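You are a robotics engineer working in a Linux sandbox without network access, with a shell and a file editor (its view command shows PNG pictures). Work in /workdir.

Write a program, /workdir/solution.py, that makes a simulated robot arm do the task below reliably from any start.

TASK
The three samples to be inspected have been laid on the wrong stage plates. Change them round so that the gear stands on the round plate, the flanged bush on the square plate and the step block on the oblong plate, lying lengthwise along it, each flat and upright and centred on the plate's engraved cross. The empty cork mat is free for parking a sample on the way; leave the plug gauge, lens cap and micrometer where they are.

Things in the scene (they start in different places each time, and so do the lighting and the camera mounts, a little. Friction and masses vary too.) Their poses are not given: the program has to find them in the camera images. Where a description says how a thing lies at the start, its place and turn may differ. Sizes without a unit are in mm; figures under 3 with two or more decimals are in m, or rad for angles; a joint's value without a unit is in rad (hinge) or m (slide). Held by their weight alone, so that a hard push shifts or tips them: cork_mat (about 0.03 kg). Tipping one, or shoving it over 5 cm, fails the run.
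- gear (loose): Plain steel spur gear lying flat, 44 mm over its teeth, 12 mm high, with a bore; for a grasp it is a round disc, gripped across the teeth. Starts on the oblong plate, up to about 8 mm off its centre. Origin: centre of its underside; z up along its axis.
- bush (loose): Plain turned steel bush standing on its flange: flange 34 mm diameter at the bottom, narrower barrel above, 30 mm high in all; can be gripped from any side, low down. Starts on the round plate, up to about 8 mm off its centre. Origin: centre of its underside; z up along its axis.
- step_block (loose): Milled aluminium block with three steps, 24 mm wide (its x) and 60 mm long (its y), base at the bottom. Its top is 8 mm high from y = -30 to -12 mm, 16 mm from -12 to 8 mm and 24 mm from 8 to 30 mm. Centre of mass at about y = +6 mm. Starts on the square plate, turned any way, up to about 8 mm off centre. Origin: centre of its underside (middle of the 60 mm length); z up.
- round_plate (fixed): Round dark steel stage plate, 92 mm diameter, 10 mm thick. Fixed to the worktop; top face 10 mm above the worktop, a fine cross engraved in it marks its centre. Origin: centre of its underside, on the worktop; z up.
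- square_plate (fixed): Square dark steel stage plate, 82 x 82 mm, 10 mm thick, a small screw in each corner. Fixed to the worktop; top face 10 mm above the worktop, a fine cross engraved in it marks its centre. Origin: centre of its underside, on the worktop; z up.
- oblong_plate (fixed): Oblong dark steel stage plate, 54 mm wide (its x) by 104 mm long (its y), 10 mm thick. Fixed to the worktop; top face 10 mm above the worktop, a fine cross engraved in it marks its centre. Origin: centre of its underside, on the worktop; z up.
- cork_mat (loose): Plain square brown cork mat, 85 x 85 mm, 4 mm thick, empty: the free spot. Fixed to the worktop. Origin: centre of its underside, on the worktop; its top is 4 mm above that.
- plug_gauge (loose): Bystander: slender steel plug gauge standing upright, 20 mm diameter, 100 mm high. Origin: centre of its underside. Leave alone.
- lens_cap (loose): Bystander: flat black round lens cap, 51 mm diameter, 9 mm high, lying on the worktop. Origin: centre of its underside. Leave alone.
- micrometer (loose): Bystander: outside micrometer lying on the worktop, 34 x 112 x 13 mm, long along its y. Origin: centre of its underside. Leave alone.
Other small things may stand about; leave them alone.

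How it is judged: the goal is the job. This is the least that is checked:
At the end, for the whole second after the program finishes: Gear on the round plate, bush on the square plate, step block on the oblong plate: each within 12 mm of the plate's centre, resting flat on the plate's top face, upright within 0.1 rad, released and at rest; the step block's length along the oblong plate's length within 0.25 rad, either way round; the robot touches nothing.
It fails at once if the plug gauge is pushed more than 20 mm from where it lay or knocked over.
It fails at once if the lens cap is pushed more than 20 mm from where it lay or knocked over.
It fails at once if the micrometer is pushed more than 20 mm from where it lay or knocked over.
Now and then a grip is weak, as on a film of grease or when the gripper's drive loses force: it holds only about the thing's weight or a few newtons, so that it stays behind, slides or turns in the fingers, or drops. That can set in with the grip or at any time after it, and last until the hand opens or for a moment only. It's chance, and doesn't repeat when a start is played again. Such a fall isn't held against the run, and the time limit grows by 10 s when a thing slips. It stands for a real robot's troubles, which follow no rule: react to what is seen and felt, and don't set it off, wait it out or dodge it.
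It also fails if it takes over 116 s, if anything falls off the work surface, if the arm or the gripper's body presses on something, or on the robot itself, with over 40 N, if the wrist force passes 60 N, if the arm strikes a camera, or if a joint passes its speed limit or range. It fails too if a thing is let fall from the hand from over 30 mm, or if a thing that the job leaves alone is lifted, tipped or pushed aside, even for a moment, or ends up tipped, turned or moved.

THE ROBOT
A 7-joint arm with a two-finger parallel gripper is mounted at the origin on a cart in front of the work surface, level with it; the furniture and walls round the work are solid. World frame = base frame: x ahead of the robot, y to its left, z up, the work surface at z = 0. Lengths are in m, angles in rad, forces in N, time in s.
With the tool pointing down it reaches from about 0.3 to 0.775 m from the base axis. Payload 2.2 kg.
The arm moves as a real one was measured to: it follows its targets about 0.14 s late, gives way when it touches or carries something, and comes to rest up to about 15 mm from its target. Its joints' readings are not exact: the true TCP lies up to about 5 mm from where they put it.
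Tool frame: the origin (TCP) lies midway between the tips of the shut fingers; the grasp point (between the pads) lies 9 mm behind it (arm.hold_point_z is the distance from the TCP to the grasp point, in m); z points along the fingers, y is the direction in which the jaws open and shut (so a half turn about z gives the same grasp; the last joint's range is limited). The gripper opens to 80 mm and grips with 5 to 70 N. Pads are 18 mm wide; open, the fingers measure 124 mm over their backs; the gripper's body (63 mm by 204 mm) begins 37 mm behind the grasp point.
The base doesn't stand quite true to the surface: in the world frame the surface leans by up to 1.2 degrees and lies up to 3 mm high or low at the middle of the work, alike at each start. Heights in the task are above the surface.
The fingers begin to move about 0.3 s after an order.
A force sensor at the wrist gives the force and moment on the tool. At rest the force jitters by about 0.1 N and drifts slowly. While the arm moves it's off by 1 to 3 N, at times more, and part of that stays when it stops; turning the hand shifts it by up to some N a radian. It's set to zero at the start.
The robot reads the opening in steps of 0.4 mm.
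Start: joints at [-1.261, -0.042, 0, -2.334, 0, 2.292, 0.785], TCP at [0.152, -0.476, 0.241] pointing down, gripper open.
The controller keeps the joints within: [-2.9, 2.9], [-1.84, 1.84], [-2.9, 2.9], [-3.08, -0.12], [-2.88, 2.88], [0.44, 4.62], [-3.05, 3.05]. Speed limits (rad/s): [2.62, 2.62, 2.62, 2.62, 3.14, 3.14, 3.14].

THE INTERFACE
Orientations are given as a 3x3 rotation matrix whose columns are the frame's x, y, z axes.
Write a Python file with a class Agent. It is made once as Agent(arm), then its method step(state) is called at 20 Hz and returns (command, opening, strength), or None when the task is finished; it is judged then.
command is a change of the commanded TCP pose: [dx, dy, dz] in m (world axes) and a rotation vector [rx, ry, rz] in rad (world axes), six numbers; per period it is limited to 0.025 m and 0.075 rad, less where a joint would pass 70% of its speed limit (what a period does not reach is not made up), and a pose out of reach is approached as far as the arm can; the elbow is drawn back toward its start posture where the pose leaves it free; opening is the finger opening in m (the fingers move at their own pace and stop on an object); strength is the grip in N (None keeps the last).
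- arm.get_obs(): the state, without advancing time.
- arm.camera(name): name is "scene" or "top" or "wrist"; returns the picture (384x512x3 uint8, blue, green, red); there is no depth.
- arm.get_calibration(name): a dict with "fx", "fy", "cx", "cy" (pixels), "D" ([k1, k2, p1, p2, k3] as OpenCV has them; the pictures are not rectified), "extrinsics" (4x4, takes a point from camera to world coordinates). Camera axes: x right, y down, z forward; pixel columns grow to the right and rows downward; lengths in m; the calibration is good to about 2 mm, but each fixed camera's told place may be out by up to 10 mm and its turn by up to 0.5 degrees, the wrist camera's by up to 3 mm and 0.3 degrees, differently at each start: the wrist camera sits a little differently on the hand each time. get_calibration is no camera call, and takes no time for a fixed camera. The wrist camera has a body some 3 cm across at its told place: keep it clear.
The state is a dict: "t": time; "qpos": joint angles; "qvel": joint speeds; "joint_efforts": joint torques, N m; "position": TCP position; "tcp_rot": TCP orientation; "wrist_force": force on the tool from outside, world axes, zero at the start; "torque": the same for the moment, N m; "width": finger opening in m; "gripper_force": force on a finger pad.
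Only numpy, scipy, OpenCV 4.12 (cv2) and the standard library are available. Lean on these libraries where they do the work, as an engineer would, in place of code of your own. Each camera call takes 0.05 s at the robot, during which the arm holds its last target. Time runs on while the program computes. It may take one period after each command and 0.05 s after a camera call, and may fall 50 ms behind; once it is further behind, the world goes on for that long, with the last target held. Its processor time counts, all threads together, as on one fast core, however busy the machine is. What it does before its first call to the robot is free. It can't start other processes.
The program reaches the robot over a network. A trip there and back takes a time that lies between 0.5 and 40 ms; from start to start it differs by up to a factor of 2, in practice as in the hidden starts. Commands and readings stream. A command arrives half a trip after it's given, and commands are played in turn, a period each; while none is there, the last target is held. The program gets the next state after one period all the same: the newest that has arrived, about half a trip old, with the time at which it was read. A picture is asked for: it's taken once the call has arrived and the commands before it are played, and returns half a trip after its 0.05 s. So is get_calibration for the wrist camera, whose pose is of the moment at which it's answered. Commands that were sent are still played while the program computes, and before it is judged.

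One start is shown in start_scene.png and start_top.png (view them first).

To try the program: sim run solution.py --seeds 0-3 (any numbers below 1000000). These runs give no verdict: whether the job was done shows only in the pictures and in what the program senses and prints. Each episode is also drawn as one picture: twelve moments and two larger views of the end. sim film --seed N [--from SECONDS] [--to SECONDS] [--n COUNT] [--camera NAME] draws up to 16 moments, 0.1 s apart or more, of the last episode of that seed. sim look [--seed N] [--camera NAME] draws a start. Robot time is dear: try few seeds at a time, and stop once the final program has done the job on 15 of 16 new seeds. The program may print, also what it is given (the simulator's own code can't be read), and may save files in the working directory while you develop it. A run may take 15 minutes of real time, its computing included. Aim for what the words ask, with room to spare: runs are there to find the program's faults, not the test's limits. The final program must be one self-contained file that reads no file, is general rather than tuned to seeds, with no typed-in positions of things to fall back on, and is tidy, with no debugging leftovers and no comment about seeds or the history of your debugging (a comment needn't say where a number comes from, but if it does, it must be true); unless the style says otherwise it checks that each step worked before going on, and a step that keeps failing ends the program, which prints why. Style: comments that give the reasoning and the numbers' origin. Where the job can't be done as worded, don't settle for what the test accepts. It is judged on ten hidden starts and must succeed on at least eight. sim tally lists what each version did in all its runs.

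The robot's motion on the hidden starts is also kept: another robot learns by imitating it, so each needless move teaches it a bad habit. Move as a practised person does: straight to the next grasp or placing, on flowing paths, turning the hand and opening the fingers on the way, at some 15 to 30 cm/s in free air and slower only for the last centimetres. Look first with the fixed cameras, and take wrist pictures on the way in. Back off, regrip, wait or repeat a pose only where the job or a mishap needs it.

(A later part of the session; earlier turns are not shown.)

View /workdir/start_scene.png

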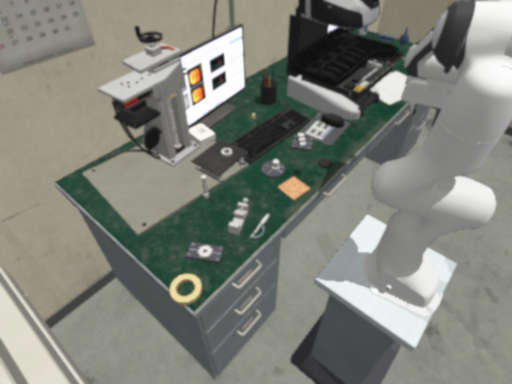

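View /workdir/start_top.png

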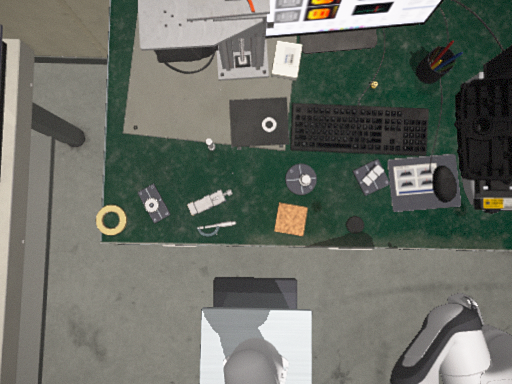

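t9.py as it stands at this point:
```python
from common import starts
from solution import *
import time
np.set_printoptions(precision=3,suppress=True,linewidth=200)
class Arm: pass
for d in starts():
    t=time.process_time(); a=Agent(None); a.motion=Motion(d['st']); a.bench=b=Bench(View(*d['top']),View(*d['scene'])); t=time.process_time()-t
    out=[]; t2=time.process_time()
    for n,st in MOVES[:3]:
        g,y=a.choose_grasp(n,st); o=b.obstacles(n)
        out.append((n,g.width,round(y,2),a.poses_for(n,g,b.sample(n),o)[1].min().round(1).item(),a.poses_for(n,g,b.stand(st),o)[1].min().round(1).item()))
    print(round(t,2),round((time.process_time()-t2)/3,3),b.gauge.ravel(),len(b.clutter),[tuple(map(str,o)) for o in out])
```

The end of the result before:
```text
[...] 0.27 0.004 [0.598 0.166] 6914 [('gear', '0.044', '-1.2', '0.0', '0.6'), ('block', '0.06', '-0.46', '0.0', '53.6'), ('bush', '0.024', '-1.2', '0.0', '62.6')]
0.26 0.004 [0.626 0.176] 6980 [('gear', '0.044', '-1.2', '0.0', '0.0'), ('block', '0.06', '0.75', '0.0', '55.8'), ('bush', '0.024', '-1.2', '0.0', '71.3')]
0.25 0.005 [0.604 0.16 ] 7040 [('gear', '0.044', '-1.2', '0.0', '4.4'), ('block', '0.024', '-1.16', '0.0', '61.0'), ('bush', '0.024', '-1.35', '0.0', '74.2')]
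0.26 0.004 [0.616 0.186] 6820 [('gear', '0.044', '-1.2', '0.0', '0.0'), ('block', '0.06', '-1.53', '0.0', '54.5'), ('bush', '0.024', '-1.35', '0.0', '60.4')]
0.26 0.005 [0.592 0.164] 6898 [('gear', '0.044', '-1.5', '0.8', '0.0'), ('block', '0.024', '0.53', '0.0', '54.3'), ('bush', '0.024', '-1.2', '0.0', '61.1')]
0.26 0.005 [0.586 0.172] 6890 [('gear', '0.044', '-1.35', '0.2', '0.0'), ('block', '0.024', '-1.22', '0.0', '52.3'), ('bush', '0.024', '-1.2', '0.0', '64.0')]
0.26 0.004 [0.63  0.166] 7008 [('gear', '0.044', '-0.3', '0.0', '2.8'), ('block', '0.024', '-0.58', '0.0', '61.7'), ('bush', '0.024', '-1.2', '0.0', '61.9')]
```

```bash
cd /workdir; sed -i 's/^\(        out.append.*\)$/\1; b.poses[n]=b.stand(st)/' t9.py; python3 t9.py; cat solution.py dbg_tail.py > dbg.py; sim run dbg.py --seeds 0-2
```

```text
0.27 0.005 [0.63  0.152] 6954 [('gear', '0.044', '-0.45', '0.0', '0.0'), ('block', '0.024', '-1.17', '0.0', '0.0'), ('bush', '0.024', '-0.45', '0.0', '0.0')]
0.27 0.004 [0.586 0.156] 6786 [('gear', '0.044', '-1.2', '0.0', '0.0'), ('block', '0.024', '0.91', '0.0', '0.0'), ('bush', '0.024', '-1.2', '0.0', '0.0')]
0.27 0.005 [0.626 0.142] 6982 [('gear', '0.044', '-1.35', '0.2', '0.0'), ('block', '0.024', '0.66', '6.1', '0.6'), ('bush', '0.024', '-1.2', '0.0', '0.0')]
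0.26 0.006 [0.616 0.154] 6822 [('gear', '0.044', '-0.3', '0.0', '0.1'), ('block', '0.024', '0.96', '0.6', '0.1'), ('bush', '0.024', '-1.2', '0.1', '0.0')]
0.26 0.004 [0.592 0.198] 6922 [('gear', '0.044', '-1.2', '0.0', '0.9'), ('block', '0.024', '0.12', '0.0', '0.0'), ('bush', '0.024', '-0.15', '0.0', '0.0')]
0.26 0.005 [0.632 0.17 ] 6847 [('gear', '0.044', '-0.9', '1.2', '0.0'), ('block', '0.024', '0.12', '0.0', '1.5'), ('bush', '0.024', '-1.2', '0.0', '0.0')]
0.26 0.004 [0.624 0.124] 6952 [('gear', '0.044', '-1.2', '0.0', '0.0'), ('block', '0.024', '-1.36', '0.0', '0.0'), ('bush', '0.024', '-1.2', '0.0', '0.0')]
0.26 0.005 [0.63  0.162] 6887 [('gear', '0.044', '-1.05', '0.6', '1.1'), ('block', '0.024', '-1.27', '0.0', '1.5'), ('bush', '0.024', '-0.9', '0.0', '0.0')]
0.26 0.005 [0.634 0.154] 6902 [('gear', '0.044', '-1.2', '0.0', '2.3'), ('block', '0.024', '-1.51', '0.2', '0.0'), ('bush', '0.024', '-1.2', '0.2', '0.0')]
0.25 0.005 [0.624 0.116] 6913 [('gear', '0.044', '-1.5', '0.2', '0.0'), ('block', '0.024', '-2.29', '0.4', '2.6'), ('bush', '0.024', '-1.2', '0.0', '0.0')]
0.26 0.005 [0.602 0.14 ] 6963 [('gear', '0.044', '-1.05', '1.5', '1.2'), ('block', '0.024', '-1.38', '0.0', '5.3'), ('bush', '0.024', '-1.2', '0.0', '0.0')]
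0.26 0.005 [0.614 0.128] 6864 [('gear', '0.044', '-0.45', '0.0', '0.0'), ('block', '0.024', '0.17', '1.7', '0.2'), ('bush', '0.024', '-1.2', '0.0', '0.0')]
0.26 0.005 [0.59  0.166] 6860 [('gear', '0.044', '-1.2', '0.0', '0.0'), ('block', '0.024', '-1.47', '0.5', '0.0'), ('bush', '0.024', '-1.35', '0.0', '0.0')]
0.25 0.004 [0.628 0.152] 6858 [('gear', '0.044', '-1.2', '0.0', '1.1'), ('block', '0.024', '-0.79', '0.0', '0.6'), ('bush', '0.024', '-1.2', '0.0', '0.0')]
0.25 0.005 [0.622 0.126] 6872 [('gear', '0.044', '-1.2', '0.0', '0.0'), ('block', '0.024', '-0.27', '0.0', '0.0'), ('bush', '0.024', '-1.2', '0.0', '0.0')]
0.25 0.004 [0.586 0.14 ] 6854 [('gear', '0.044', '-1.2', '0.0', '0.0'), ('block', '0.024', '-0.64', '0.7', '0.0'), ('bush', '0.024', '-1.2', '0.0', '0.0')]
0.25 0.004 [0.572 0.222] 6602 [('gear', '0.044', '-1.5', '1.1', '0.0'), ('block', '0.024', '-1.73', '0.0', '3.9'), ('bush', '0.024', '-1.2', '0.0', '0.0')]
0.25 0.004 [0.598 0.166] 6914 [('gear', '0.044', '-1.2', '0.0', '0.6'), ('block', '0.024', '1.12', '0.0', '0.0'), ('bush', '0.024', '-1.2', '0.0', '0.0')]
0.25 0.004 [0.626 0.176] 6980 [('gear', '0.044', '-1.2', '0.0', '0.0'), ('block', '0.024', '-0.82', '0.0', '0.0'), ('bush', '0.024', '-1.2', '0.0', '0.0')]
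0.25 0.005 [0.604 0.16 ] 7040 [('gear', '0.044', '-1.2', '0.0', '4.4'), ('block', '0.024', '-1.16', '0.0', '0.9'), ('bush', '0.024', '-1.2', '0.0', '0.0')]
0.25 0.004 [0.616 0.186] 6820 [('gear', '0.044', '-1.2', '0.0', '0.0'), ('block', '0.024', '0.04', '0.0', '0.0'), ('bush', '0.024', '-1.2', '0.0', '0.0')]
0.25 0.005 [0.592 0.164] 6898 [('gear', '0.044', '-1.5', '0.8', '0.0'), ('block', '0.024', '0.53', '0.0', '4.2'), ('bush', '0.024', '-1.2', '0.0', '0.0')]
0.25 0.005 [0.586 0.172] 6890 [('gear', '0.044', '-1.35', '0.2', '0.0'), ('block', '0.024', '-1.22', '0.0', '0.2'), ('bush', '0.024', '-1.2', '0.0', '0.0')]
0.25 0.004 [0.63  0.166] 7008 [('gear', '0.044', '-0.3', '0.0', '2.8'), ('block', '0.024', '-0.58', '0.0', '0.8'), ('bush', '0.024', '-1.2', '0.0', '0.0')]
seed 0: ran (36.05 s, 1.13 s of it while the program computed)
  peaks (forces smoothed over 0.04 s; joint_speed as a share of its limit): {'wrist_N': 10.01, 'joint_speed': 0.52}
  printed:
      0.0 s     route [ 0.404 -0.279] yaw -0.45 h 0.085 bow [-0.  0.]
            fit oblong 0.56 d=[ -0.6  -5.3  -0.6 -28.7] at [ 401. -283.    9.  285.]
            fit gear 0.40 d=[1.8 1.8 0.  0. ] at [ 405. -283.    9.    0.]
      3.2 s     lowered touch=False dz=3.4 err=[ 1.5 -1.2  4.3  2.3 -1.2]
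      3.9 s     hold [-2.   0.  -4.2  0. ] w=42.9
      3.9 s     route [ 0.511 -0.114] yaw -0.45 h 0.045 bow [-0.  0.]
            fit mat 0.51 d=[-0.4  2.2  0.6 15. ] at [ 509. -111.    6.  120.]
      6.5 s     lowered touch=False dz=6.0 err=[ 1.4 -0.9 -3.1 -0.3 -0.9]
      6.6 s     lowered touch=True dz=11.5 err=[ 1.1 -0.7 -3.8 -1.2 -0.5]
            fit gear 0.30 d=[-1.8  0.2  0.   0. ] at [ 509. -111.    6. -459.]
      7.6 s  gear set down 0.4 mm from the centre of the mat stand
      7.6 s     route [0.5   0.008] yaw -1.17 h 0.085 bow [-0. -0.]
            fit square 0.61 d=[ 0.   0.9  0.  53.8] at [505.  11.  14. 368.]
            fit block 0.26 d=[-6.0000e-01  1.4000e+00  0.0000e+00  3.0966e+03] at [ 500.   10.   14. 5072.]
     10.2 s     lowered touch=False dz=5.3 err=[-1.  -0.2 -1.2  1.5 -2. ]
     10.9 s     hold [-6.5000e+00  0.0000e+00 -1.6000e+00  6.2832e+03] w=23.6
     10.9 s     route [ 0.408 -0.282] yaw 0.29 h 0.061 bow [ 0. -0.]
     11.4 s  block: it slipped out of the fingers
     11.4 s     route [0.507 0.005] yaw -0.98 h 0.130 bow [-0.  0.]
            fit block 0.15 d=[4.000e+00 6.600e+00 0.000e+00 4.595e+03] at [ 6.370e+02 -3.100e+01  3.000e+00  4.595e+03]
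            fit block 0.21 d=[ -14.4   16.2    0.  3250. ] at [ 5.36e+02 -7.50e+01  2.00e+00  3.25e+03]
            fit block 0.12 d=[ -8.    8.8   0.  330. ] at [ 395. -127.    2.  330.]
            fit block 0.10 d=[   9.6   12.4    0.  1145. ] at [ 376.  -91.    2. 1145.]
     12.9 s     route [ 0.536 -0.075] yaw 0.11 h 0.085 bow [0. 0.]
            fit mat 0.56 d=[-0.6  1.5 -0.6 -5. ] at [ 508. -110.    6.  115.]
            fit block 0.09 d=[-9.4000e+00  2.0000e+00  0.0000e+00  2.9466e+03] at [ 5.270e+02 -7.300e+01  6.000e+00  6.197e+03]
     14.5 s  block: it is not where it was expected
     14.5 s     route [ 0.536 -0.075] yaw 0.11 h 0.130 bow [-0.  0.]
            fit block 0.17 d=[-1.960e+01  5.600e+00  0.000e+00  5.645e+03] at [ 443.   34.   14. 5645.]
            fit block 0.27 d=[4.00e+00 3.80e+00 0.00e+00 4.61e+03] at [ 6.32e+02 -4.70e+01  3.00e+00  4.61e+03]
            fit block 0.09 d=[-19.    3.8   0.  770. ] at [ 471. -209.    0.  770.]
            fit block 0.21 d=[ 3.6e+00 -3.6e+00  0.0e+00  4.6e+03] at [ 6.34e+02 -3.10e+01  3.00e+00  4.60e+03]
     16.0 s     route [ 0.632 -0.047] yaw 1.47 h 0.085 bow [-0.  0.]
            fit block 0.06 d=[ -10.6   13.4    0.  3216.6] at [ 6.220e+02 -3.400e+01  3.000e+00  7.827e+03]
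     17.8 s  block: it is not where it was expected
     17.8 s     route [ 0.632 -0.047] yaw 1.47 h 0.130 bow [-0.  0.]
            fit block 0.06 d=[-4.00e-01  5.60e+00  0.00e+00  4.76e+03] at [ 622.   68.    5. 4760.]
            fit block 0.09 d=[ 1.840e+01 -2.000e+00  0.000e+00  2.885e+03] at [ 6.470e+02 -1.090e+02  2.000e+00  2.885e+03]
            fit block 0.01 d=[ 4.00e+00 -1.02e+01  0.00e+00  4.08e+03] at [ 682.   46.    5. 4080.]
            fit block 0.09 d=[ -2.2  -1.8   0.  275. ] at [ 650. -111.    2.  275.]
     19.2 s     route [ 0.152 -0.476] yaw -1.26 h 0.241 bow [ 0. -0.]
     23.4 s     route [ 0.521 -0.006] yaw -1.26 h 0.130 bow [-0.  0.]
            fit block 0.20 d=[ 2.000e+00 -1.620e+01  0.000e+00  5.055e+03] at [ 503.   25.   14. 5055.]
            fit block 0.21 d=[  -6.8   15.2    0.  4340. ] at [ 630.  101.    5. 4340.]
            fit block 0.12 d=[  -8.8  -15.     0.  3800. ] at [ 516.   35.   14. 3800.]
            fit block 0.18 d=[  -4.4    4.6    0.  3095. ] at [ 6.390e+02 -6.600e+01  2.000e+00  3.095e+03]
     26.5 s     route [0.63  0.101] yaw 1.20 h 0.125 bow [-0.  0.]
            fit block 0.17 d=[  13.2   -9.2    0.  3396.6] at [6.430e+02 9.200e+01 5.000e+00 7.737e+03]
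     30.1 s     lowered touch=True dz=18.1 err=[1.2 1.4 2.2 2.7 1.5]
     30.1 s  block: the fingers met something on the way down
     30.1 s     route [0.643 0.092] yaw 1.45 h 0.130 bow [ 0. -0.]
            fit block 0.21 d=[ -9.4  -7.6   0.  410. ] at [594. 140.   6. 410.]
            fit block 0.16 d=[3.80e+00 9.40e+00 0.00e+00 4.61e+03] at [ 655.  209.    7. 4610.]
            fit block 0.14 d=[9.200e+00 4.200e+00 0.000e+00 5.885e+03] at [ 567.  216.   18. 5885.]
            fit block 0.08 d=[  -3.8   -7.2    0.  3005. ] at [ 672.  188.    7. 3005.]
     31.8 s     route [0.594 0.14 ] yaw 3.55 h 0.125 bow [-0. -0.]
            fit block 0.11 d=[ 12.  -4.   0. 175.] at [606. 136.   6. 585.]
     34.2 s  block: it is not where it was expected
     34.7 s  giving up: the block did not get onto the oblong stand in 5 attempts
    /workdir/data/run_4446418834335.pkl
seed 1: ran (33.67 s, 0.23 s of it while the program computed)
  peaks (forces smoothed over 0.04 s; joint_speed as a share of its limit): {'wrist_N': 16.09, 'joint_speed': 0.33}
  printed:
      0.0 s     route [ 0.424 -0.283] yaw -1.20 h 0.085 bow [-0.  0.]
            fit oblong 0.57 d=[ 10.3 -18.5  -1.2 -38.7] at [ 438. -298.    8.  694.]
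            fit gear 0.39 d=[-0.6  3.2  0.   0. ] at [ 433. -298.    8.    0.]
      3.4 s     lowered touch=False dz=5.2 err=[ 0.9 -1.4  3.7 -2.9 -3.8]
      4.1 s     hold [-9.0000e-01  0.0000e+00 -2.7000e+00  1.5708e+03] w=42.9
      4.1 s     route [ 0.531 -0.187] yaw -0.30 h 0.045 bow [-0.  0.]
            fit mat 0.43 d=[ 1.   1.2  0.6 38.8] at [ 531. -185.    5.  143.]
      6.6 s     lowered touch=False dz=4.8 err=[ -0.8  -1.7   8.   -0.  -10.8]
      6.7 s     lowered touch=True dz=11.4 err=[-0.9 -1.6  7.4 -0.1 -9.8]
            fit gear 0.26 d=[0.2 4.  0.  0. ] at [ 532. -183.    5. 1276.]
      7.6 s  gear set down 2.4 mm from the centre of the mat stand
      7.6 s     route [ 0.473 -0.065] yaw 0.91 h 0.085 bow [-0. -0.]
            fit square 0.57 d=[ 0.   3.4 -0.6 10. ] at [477. -58.  12. 324.]
            fit block 0.30 d=[-8.0000e-01  8.0000e-01  0.0000e+00  3.1216e+03] at [ 472.  -61.   12. 4027.]
     10.0 s     lowered touch=False dz=3.5 err=[-3.5  0.5 10.6  0.4  4.7]
     10.7 s     hold [   6.3    0.    -5.2 3141.6] w=23.6
     10.7 s     route [ 0.433 -0.302] yaw 0.69 h 0.061 bow [ 0. -0.]
            fit oblong 0.35 d=[-1.   0.6  0.6 -5. ] at [ 437. -298.    9.  689.]
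     13.6 s     lowered touch=False dz=6.1 err=[-0.2  0.2 -0.3  0.3  0.5]
     13.7 s     lowered touch=True dz=11.2 err=[-0.2  0.1 -0.4  0.1 -0.5]
            fit block 0.32 d=[ 0.2  0.4  0.  10. ] at [ 438. -298.    9. 3840.]
     14.7 s  block set down 1.2 mm from the centre of the oblong stand, 0.009 rad askew
     14.7 s     route [0.51  0.312] yaw 0.75 h 0.085 bow [-0.  0.]
            fit round 0.58 d=[0.2 3.2 0.6 0. ] at [513. 317.  19.   0.]
            fit bush 0.25 d=[-1.6  1.   0.   0. ] at [508. 316.  19.   0.]
     18.7 s     lowered touch=False dz=4.7 err=[ 1.  -1.6  2.8  2.5 -8.3]
     19.4 s     hold [-0.9  0.  -9.8  0. ] w=29.6
     19.4 s     route [ 0.478 -0.058] yaw 0.75 h 0.067 bow [ 0. -0.]
            fit square 0.47 d=[-0.4  0.4  0.   0. ] at [477. -58.  12. 324.]
     22.9 s     lowered touch=False dz=6.1 err=[-0.3  0.8 -1.3 -1.   2.2]
     23.0 s     lowered touch=True dz=12.0 err=[-0.5  0.8 -1.6 -1.3  2. ]
            fit bush 0.22 d=[-0.2  0.4  0.   0. ] at [477. -57.  12. 747.]
     23.9 s  bush set down 1.0 mm from the centre of the square stand
     23.9 s     route [ 0.532 -0.183] yaw 0.15 h 0.085 bow [0. 0.]
            fit mat 0.58 d=[ 0.8  2.6 -0.6 -5. ] at [ 532. -183.    4.  138.]
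            fit gear 0.34 d=[ 0.4 -2.   0.   0. ] at [ 532. -185.    4. 1276.]
     26.1 s     lowered touch=False dz=4.7 err=[ 1.5  0.7 -5.6 -1.4  4. ]
     26.8 s     hold [-1.0000e+00  0.0000e+00 -2.5000e+00  1.5708e+03] w=42.9
     26.8 s     route [0.514 0.318] yaw 0.15 h 0.061 bow [-0. -0.]
            fit round 0.40 d=[-0.3  0.2  0.6  0. ] at [513. 318.  19.   0.]
     30.8 s     lowered touch=False dz=4.7 err=[ 0.4 -0.9  1.  -0.6 -3.3]
     30.9 s     lowered touch=True dz=11.6 err=[ 0.5 -0.8  1.  -1.6 -3.1]
            fit gear 0.31 d=[-0.8  1.8  0.   0. ] at [ 513.  319.   19. 1723.]
     31.8 s  gear set down 1.6 mm from the centre of the round stand
     32.3 s  done: all three samples checked on their plates
    /workdir/data/run_4445209442590.pkl
seed 2: ran (40.35 s, 0.4 s of it while the program computed)
  peaks (forces smoothed over 0.04 s; joint_speed as a share of its limit): {'wrist_N': 29.38, 'joint_speed': 0.51}
  printed:
      0.0 s     route [ 0.555 -0.323] yaw -0.90 h 0.085 bow [-0.  0.]
            fit oblong 0.56 d=[ -6.   -6.1  -0.6 -10. ] at [ 546. -330.    8. 1037.]
            fit gear 0.48 d=[-2.4  2.2  0.   0. ] at [ 547. -326.    8.    0.]
      3.7 s     lowered touch=False dz=5.2 err=[ 1.1 -1.1 -3.9 -3.1 -9.2]
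      4.4 s     hold [-1.1000e+00  0.0000e+00 -3.2000e+00  1.5708e+03] w=42.9
      4.4 s     route [ 0.487 -0.193] yaw -0.60 h 0.045 bow [-0. -0.]
            fit mat 0.46 d=[  2.9   0.8   0.6 -10. ] at [ 489. -191.    5. 1247.]
      6.9 s     lowered touch=False dz=4.4 err=[-0.  -1.4  6.3 -1.9 -4.3]
      7.3 s     lowered touch=True dz=10.9 err=[ 0.8 -1.5  8.1 -6.6 -5.4]
            fit gear 0.32 d=[4.4 3.2 0.  0. ] at [ 494. -189.    5.  976.]
      8.3 s  gear set down 5.3 mm from the centre of the mat stand
      8.3 s     route [ 0.489 -0.032] yaw 0.12 h 0.085 bow [-0. -0.]
            fit square 0.59 d=[-2.   2.5 -0.6 20. ] at [482. -35.  13. 125.]
            fit block 0.36 d=[ 6.0000e-01 -1.8000e+00  0.0000e+00  3.1066e+03] at [ 487.  -32.   13. 3222.]
     10.7 s     lowered touch=False dz=6.2 err=[-0.2 -1.   6.8 -0.8 -5.2]
     11.4 s     hold [ 5.3000e+00  0.0000e+00 -1.9000e+00  3.1416e+03] w=24.0
     11.4 s     route [ 0.543 -0.335] yaw 1.04 h 0.061 bow [0. 0.]
            fit oblong 0.43 d=[ 0.8  0.4  0.6 -5. ] at [ 547. -330.    9. 1032.]
     13.5 s  block: it slipped out of the fingers
     13.5 s     route [ 0.54  -0.315] yaw 1.04 h 0.130 bow [-0. -0.]
            fit block 0.21 d=[  -4.    -5.2    0.  1670. ] at [ 586. -416.   -3. 1670.]
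            fit block 0.23 d=[  1.8  10.2   0.  895. ] at [ 528. -355.    9.  895.]
            fit block 0.40 d=[1.200e+00 3.600e+00 0.000e+00 3.965e+03] at [ 543. -337.    9. 3965.]
            fit block 0.19 d=[ -1.2 -14.6   0.   75. ] at [ 545. -402.   -2.   75.]
     15.2 s     route [ 0.543 -0.337] yaw 0.82 h 0.085 bow [0. 0.]
            fit oblong 0.53 d=[ 0.4 -0.8  0.   5. ] at [ 547. -330.    9. 1037.]
            fit block 0.41 d=[ 0.   0.6  0.  -5. ] at [ 543. -337.    9. 3960.]
     17.1 s     lowered touch=False dz=4.8 err=[ 1.6 -0.2 -1.4  0.1 -0.3]
     17.9 s     hold [   5.6    0.    -3.4 3141.6] w=23.6
     17.9 s     route [ 0.544 -0.335] yaw 1.04 h 0.061 bow [-0.  0.]
            fit oblong 0.43 d=[-0.6 -0.   0.   0. ] at [ 547. -330.    9. 1037.]
     20.2 s     lowered touch=False dz=6.1 err=[-1.4 -0.3 -1.  -4.8  0.8]
     20.4 s     lowered touch=True dz=12.0 err=[-0.5 -1.  -0.2 -3.5  0.7]
            fit block 0.32 d=[-0.2 -1.   0.  -5. ] at [ 547. -333.    9. 4176.]
     21.4 s  block set down 2.3 mm from the centre of the oblong stand, 0.003 rad askew
     21.4 s     route [0.539 0.229] yaw 1.65 h 0.085 bow [-0. -0.]
            fit round 0.60 d=[-0.8 -1.8 -0.6  0. ] at [532. 220.  17.   0.]
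            fit bush 0.26 d=[ 1.  -0.4  0.   0. ] at [540. 226.  17.   0.]
     25.1 s     lowered touch=False dz=4.6 err=[ 1.3 -0.5  3.6  7.5 -1.6]
     25.8 s     hold [ 4.0000e-01  0.0000e+00 -8.9000e+00 -1.5708e+03] w=30.7
     25.8 s     route [ 0.482 -0.035] yaw 1.65 h 0.067 bow [ 0. -0.]
            fit square 0.45 d=[1.  0.2 0.  0. ] at [483. -35.  13. 125.]
     28.8 s     lowered touch=False dz=5.1 err=[0.5 1.3 0.8 0.6 0. ]
     28.9 s     lowered touch=True dz=10.7 err=[-0.5  1.   0.4  0.3  2.3]
            fit bush 0.25 d=[-0.2  0.8  0.   0. ] at [483. -34.  13.  79.]
     29.9 s  bush set down 1.0 mm from the centre of the square stand
     29.9 s     route [ 0.494 -0.189] yaw 2.55 h 0.085 bow [0. 0.]
            fit mat 0.66 d=[  5.2   5.2   0.  -20. ] at [ 494. -186.    5. 1227.]
            fit gear 0.39 d=[ 2.2 -0.6  0.   0. ] at [ 496. -190.    5.  976.]
     32.5 s     lowered touch=False dz=5.0 err=[ 0.3 -0.5  0.  -0.3 -1. ]
     33.2 s     hold [ 9.0000e-01  0.0000e+00 -1.3000e+00 -1.5708e+03] w=42.9
     33.2 s     route [0.533 0.22 ] yaw 2.55 h 0.077 bow [-0.  0.]
            fit round 0.45 d=[0.4 0.3 0.6 0. ] at [533. 221.  17.   0.]
     36.9 s     lowered touch=False dz=5.8 err=[ 1.1 -0.9  1.5  4.5  3. ]
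     37.4 s     lowered touch=True dz=13.0 err=[ 2.6 -0.2  2.9 11.1 -3. ]
            fit gear 0.39 d=[ 1.4 -1.2  0.   0. ] at [536. 218.  17. 982.]
     38.5 s  gear set down 4.4 mm from the centre of the round stand
     39.0 s  done: all three samples checked on their plates
    /workdir/data/run_4469583869884.pkl
seed 0 drawn, picture: /workdir/pics/film_33_0.png
seed 1 drawn, picture: /workdir/pics/film_33_1.png
seed 2 drawn, picture: /workdir/pics/film_33_2.png
3 run
```

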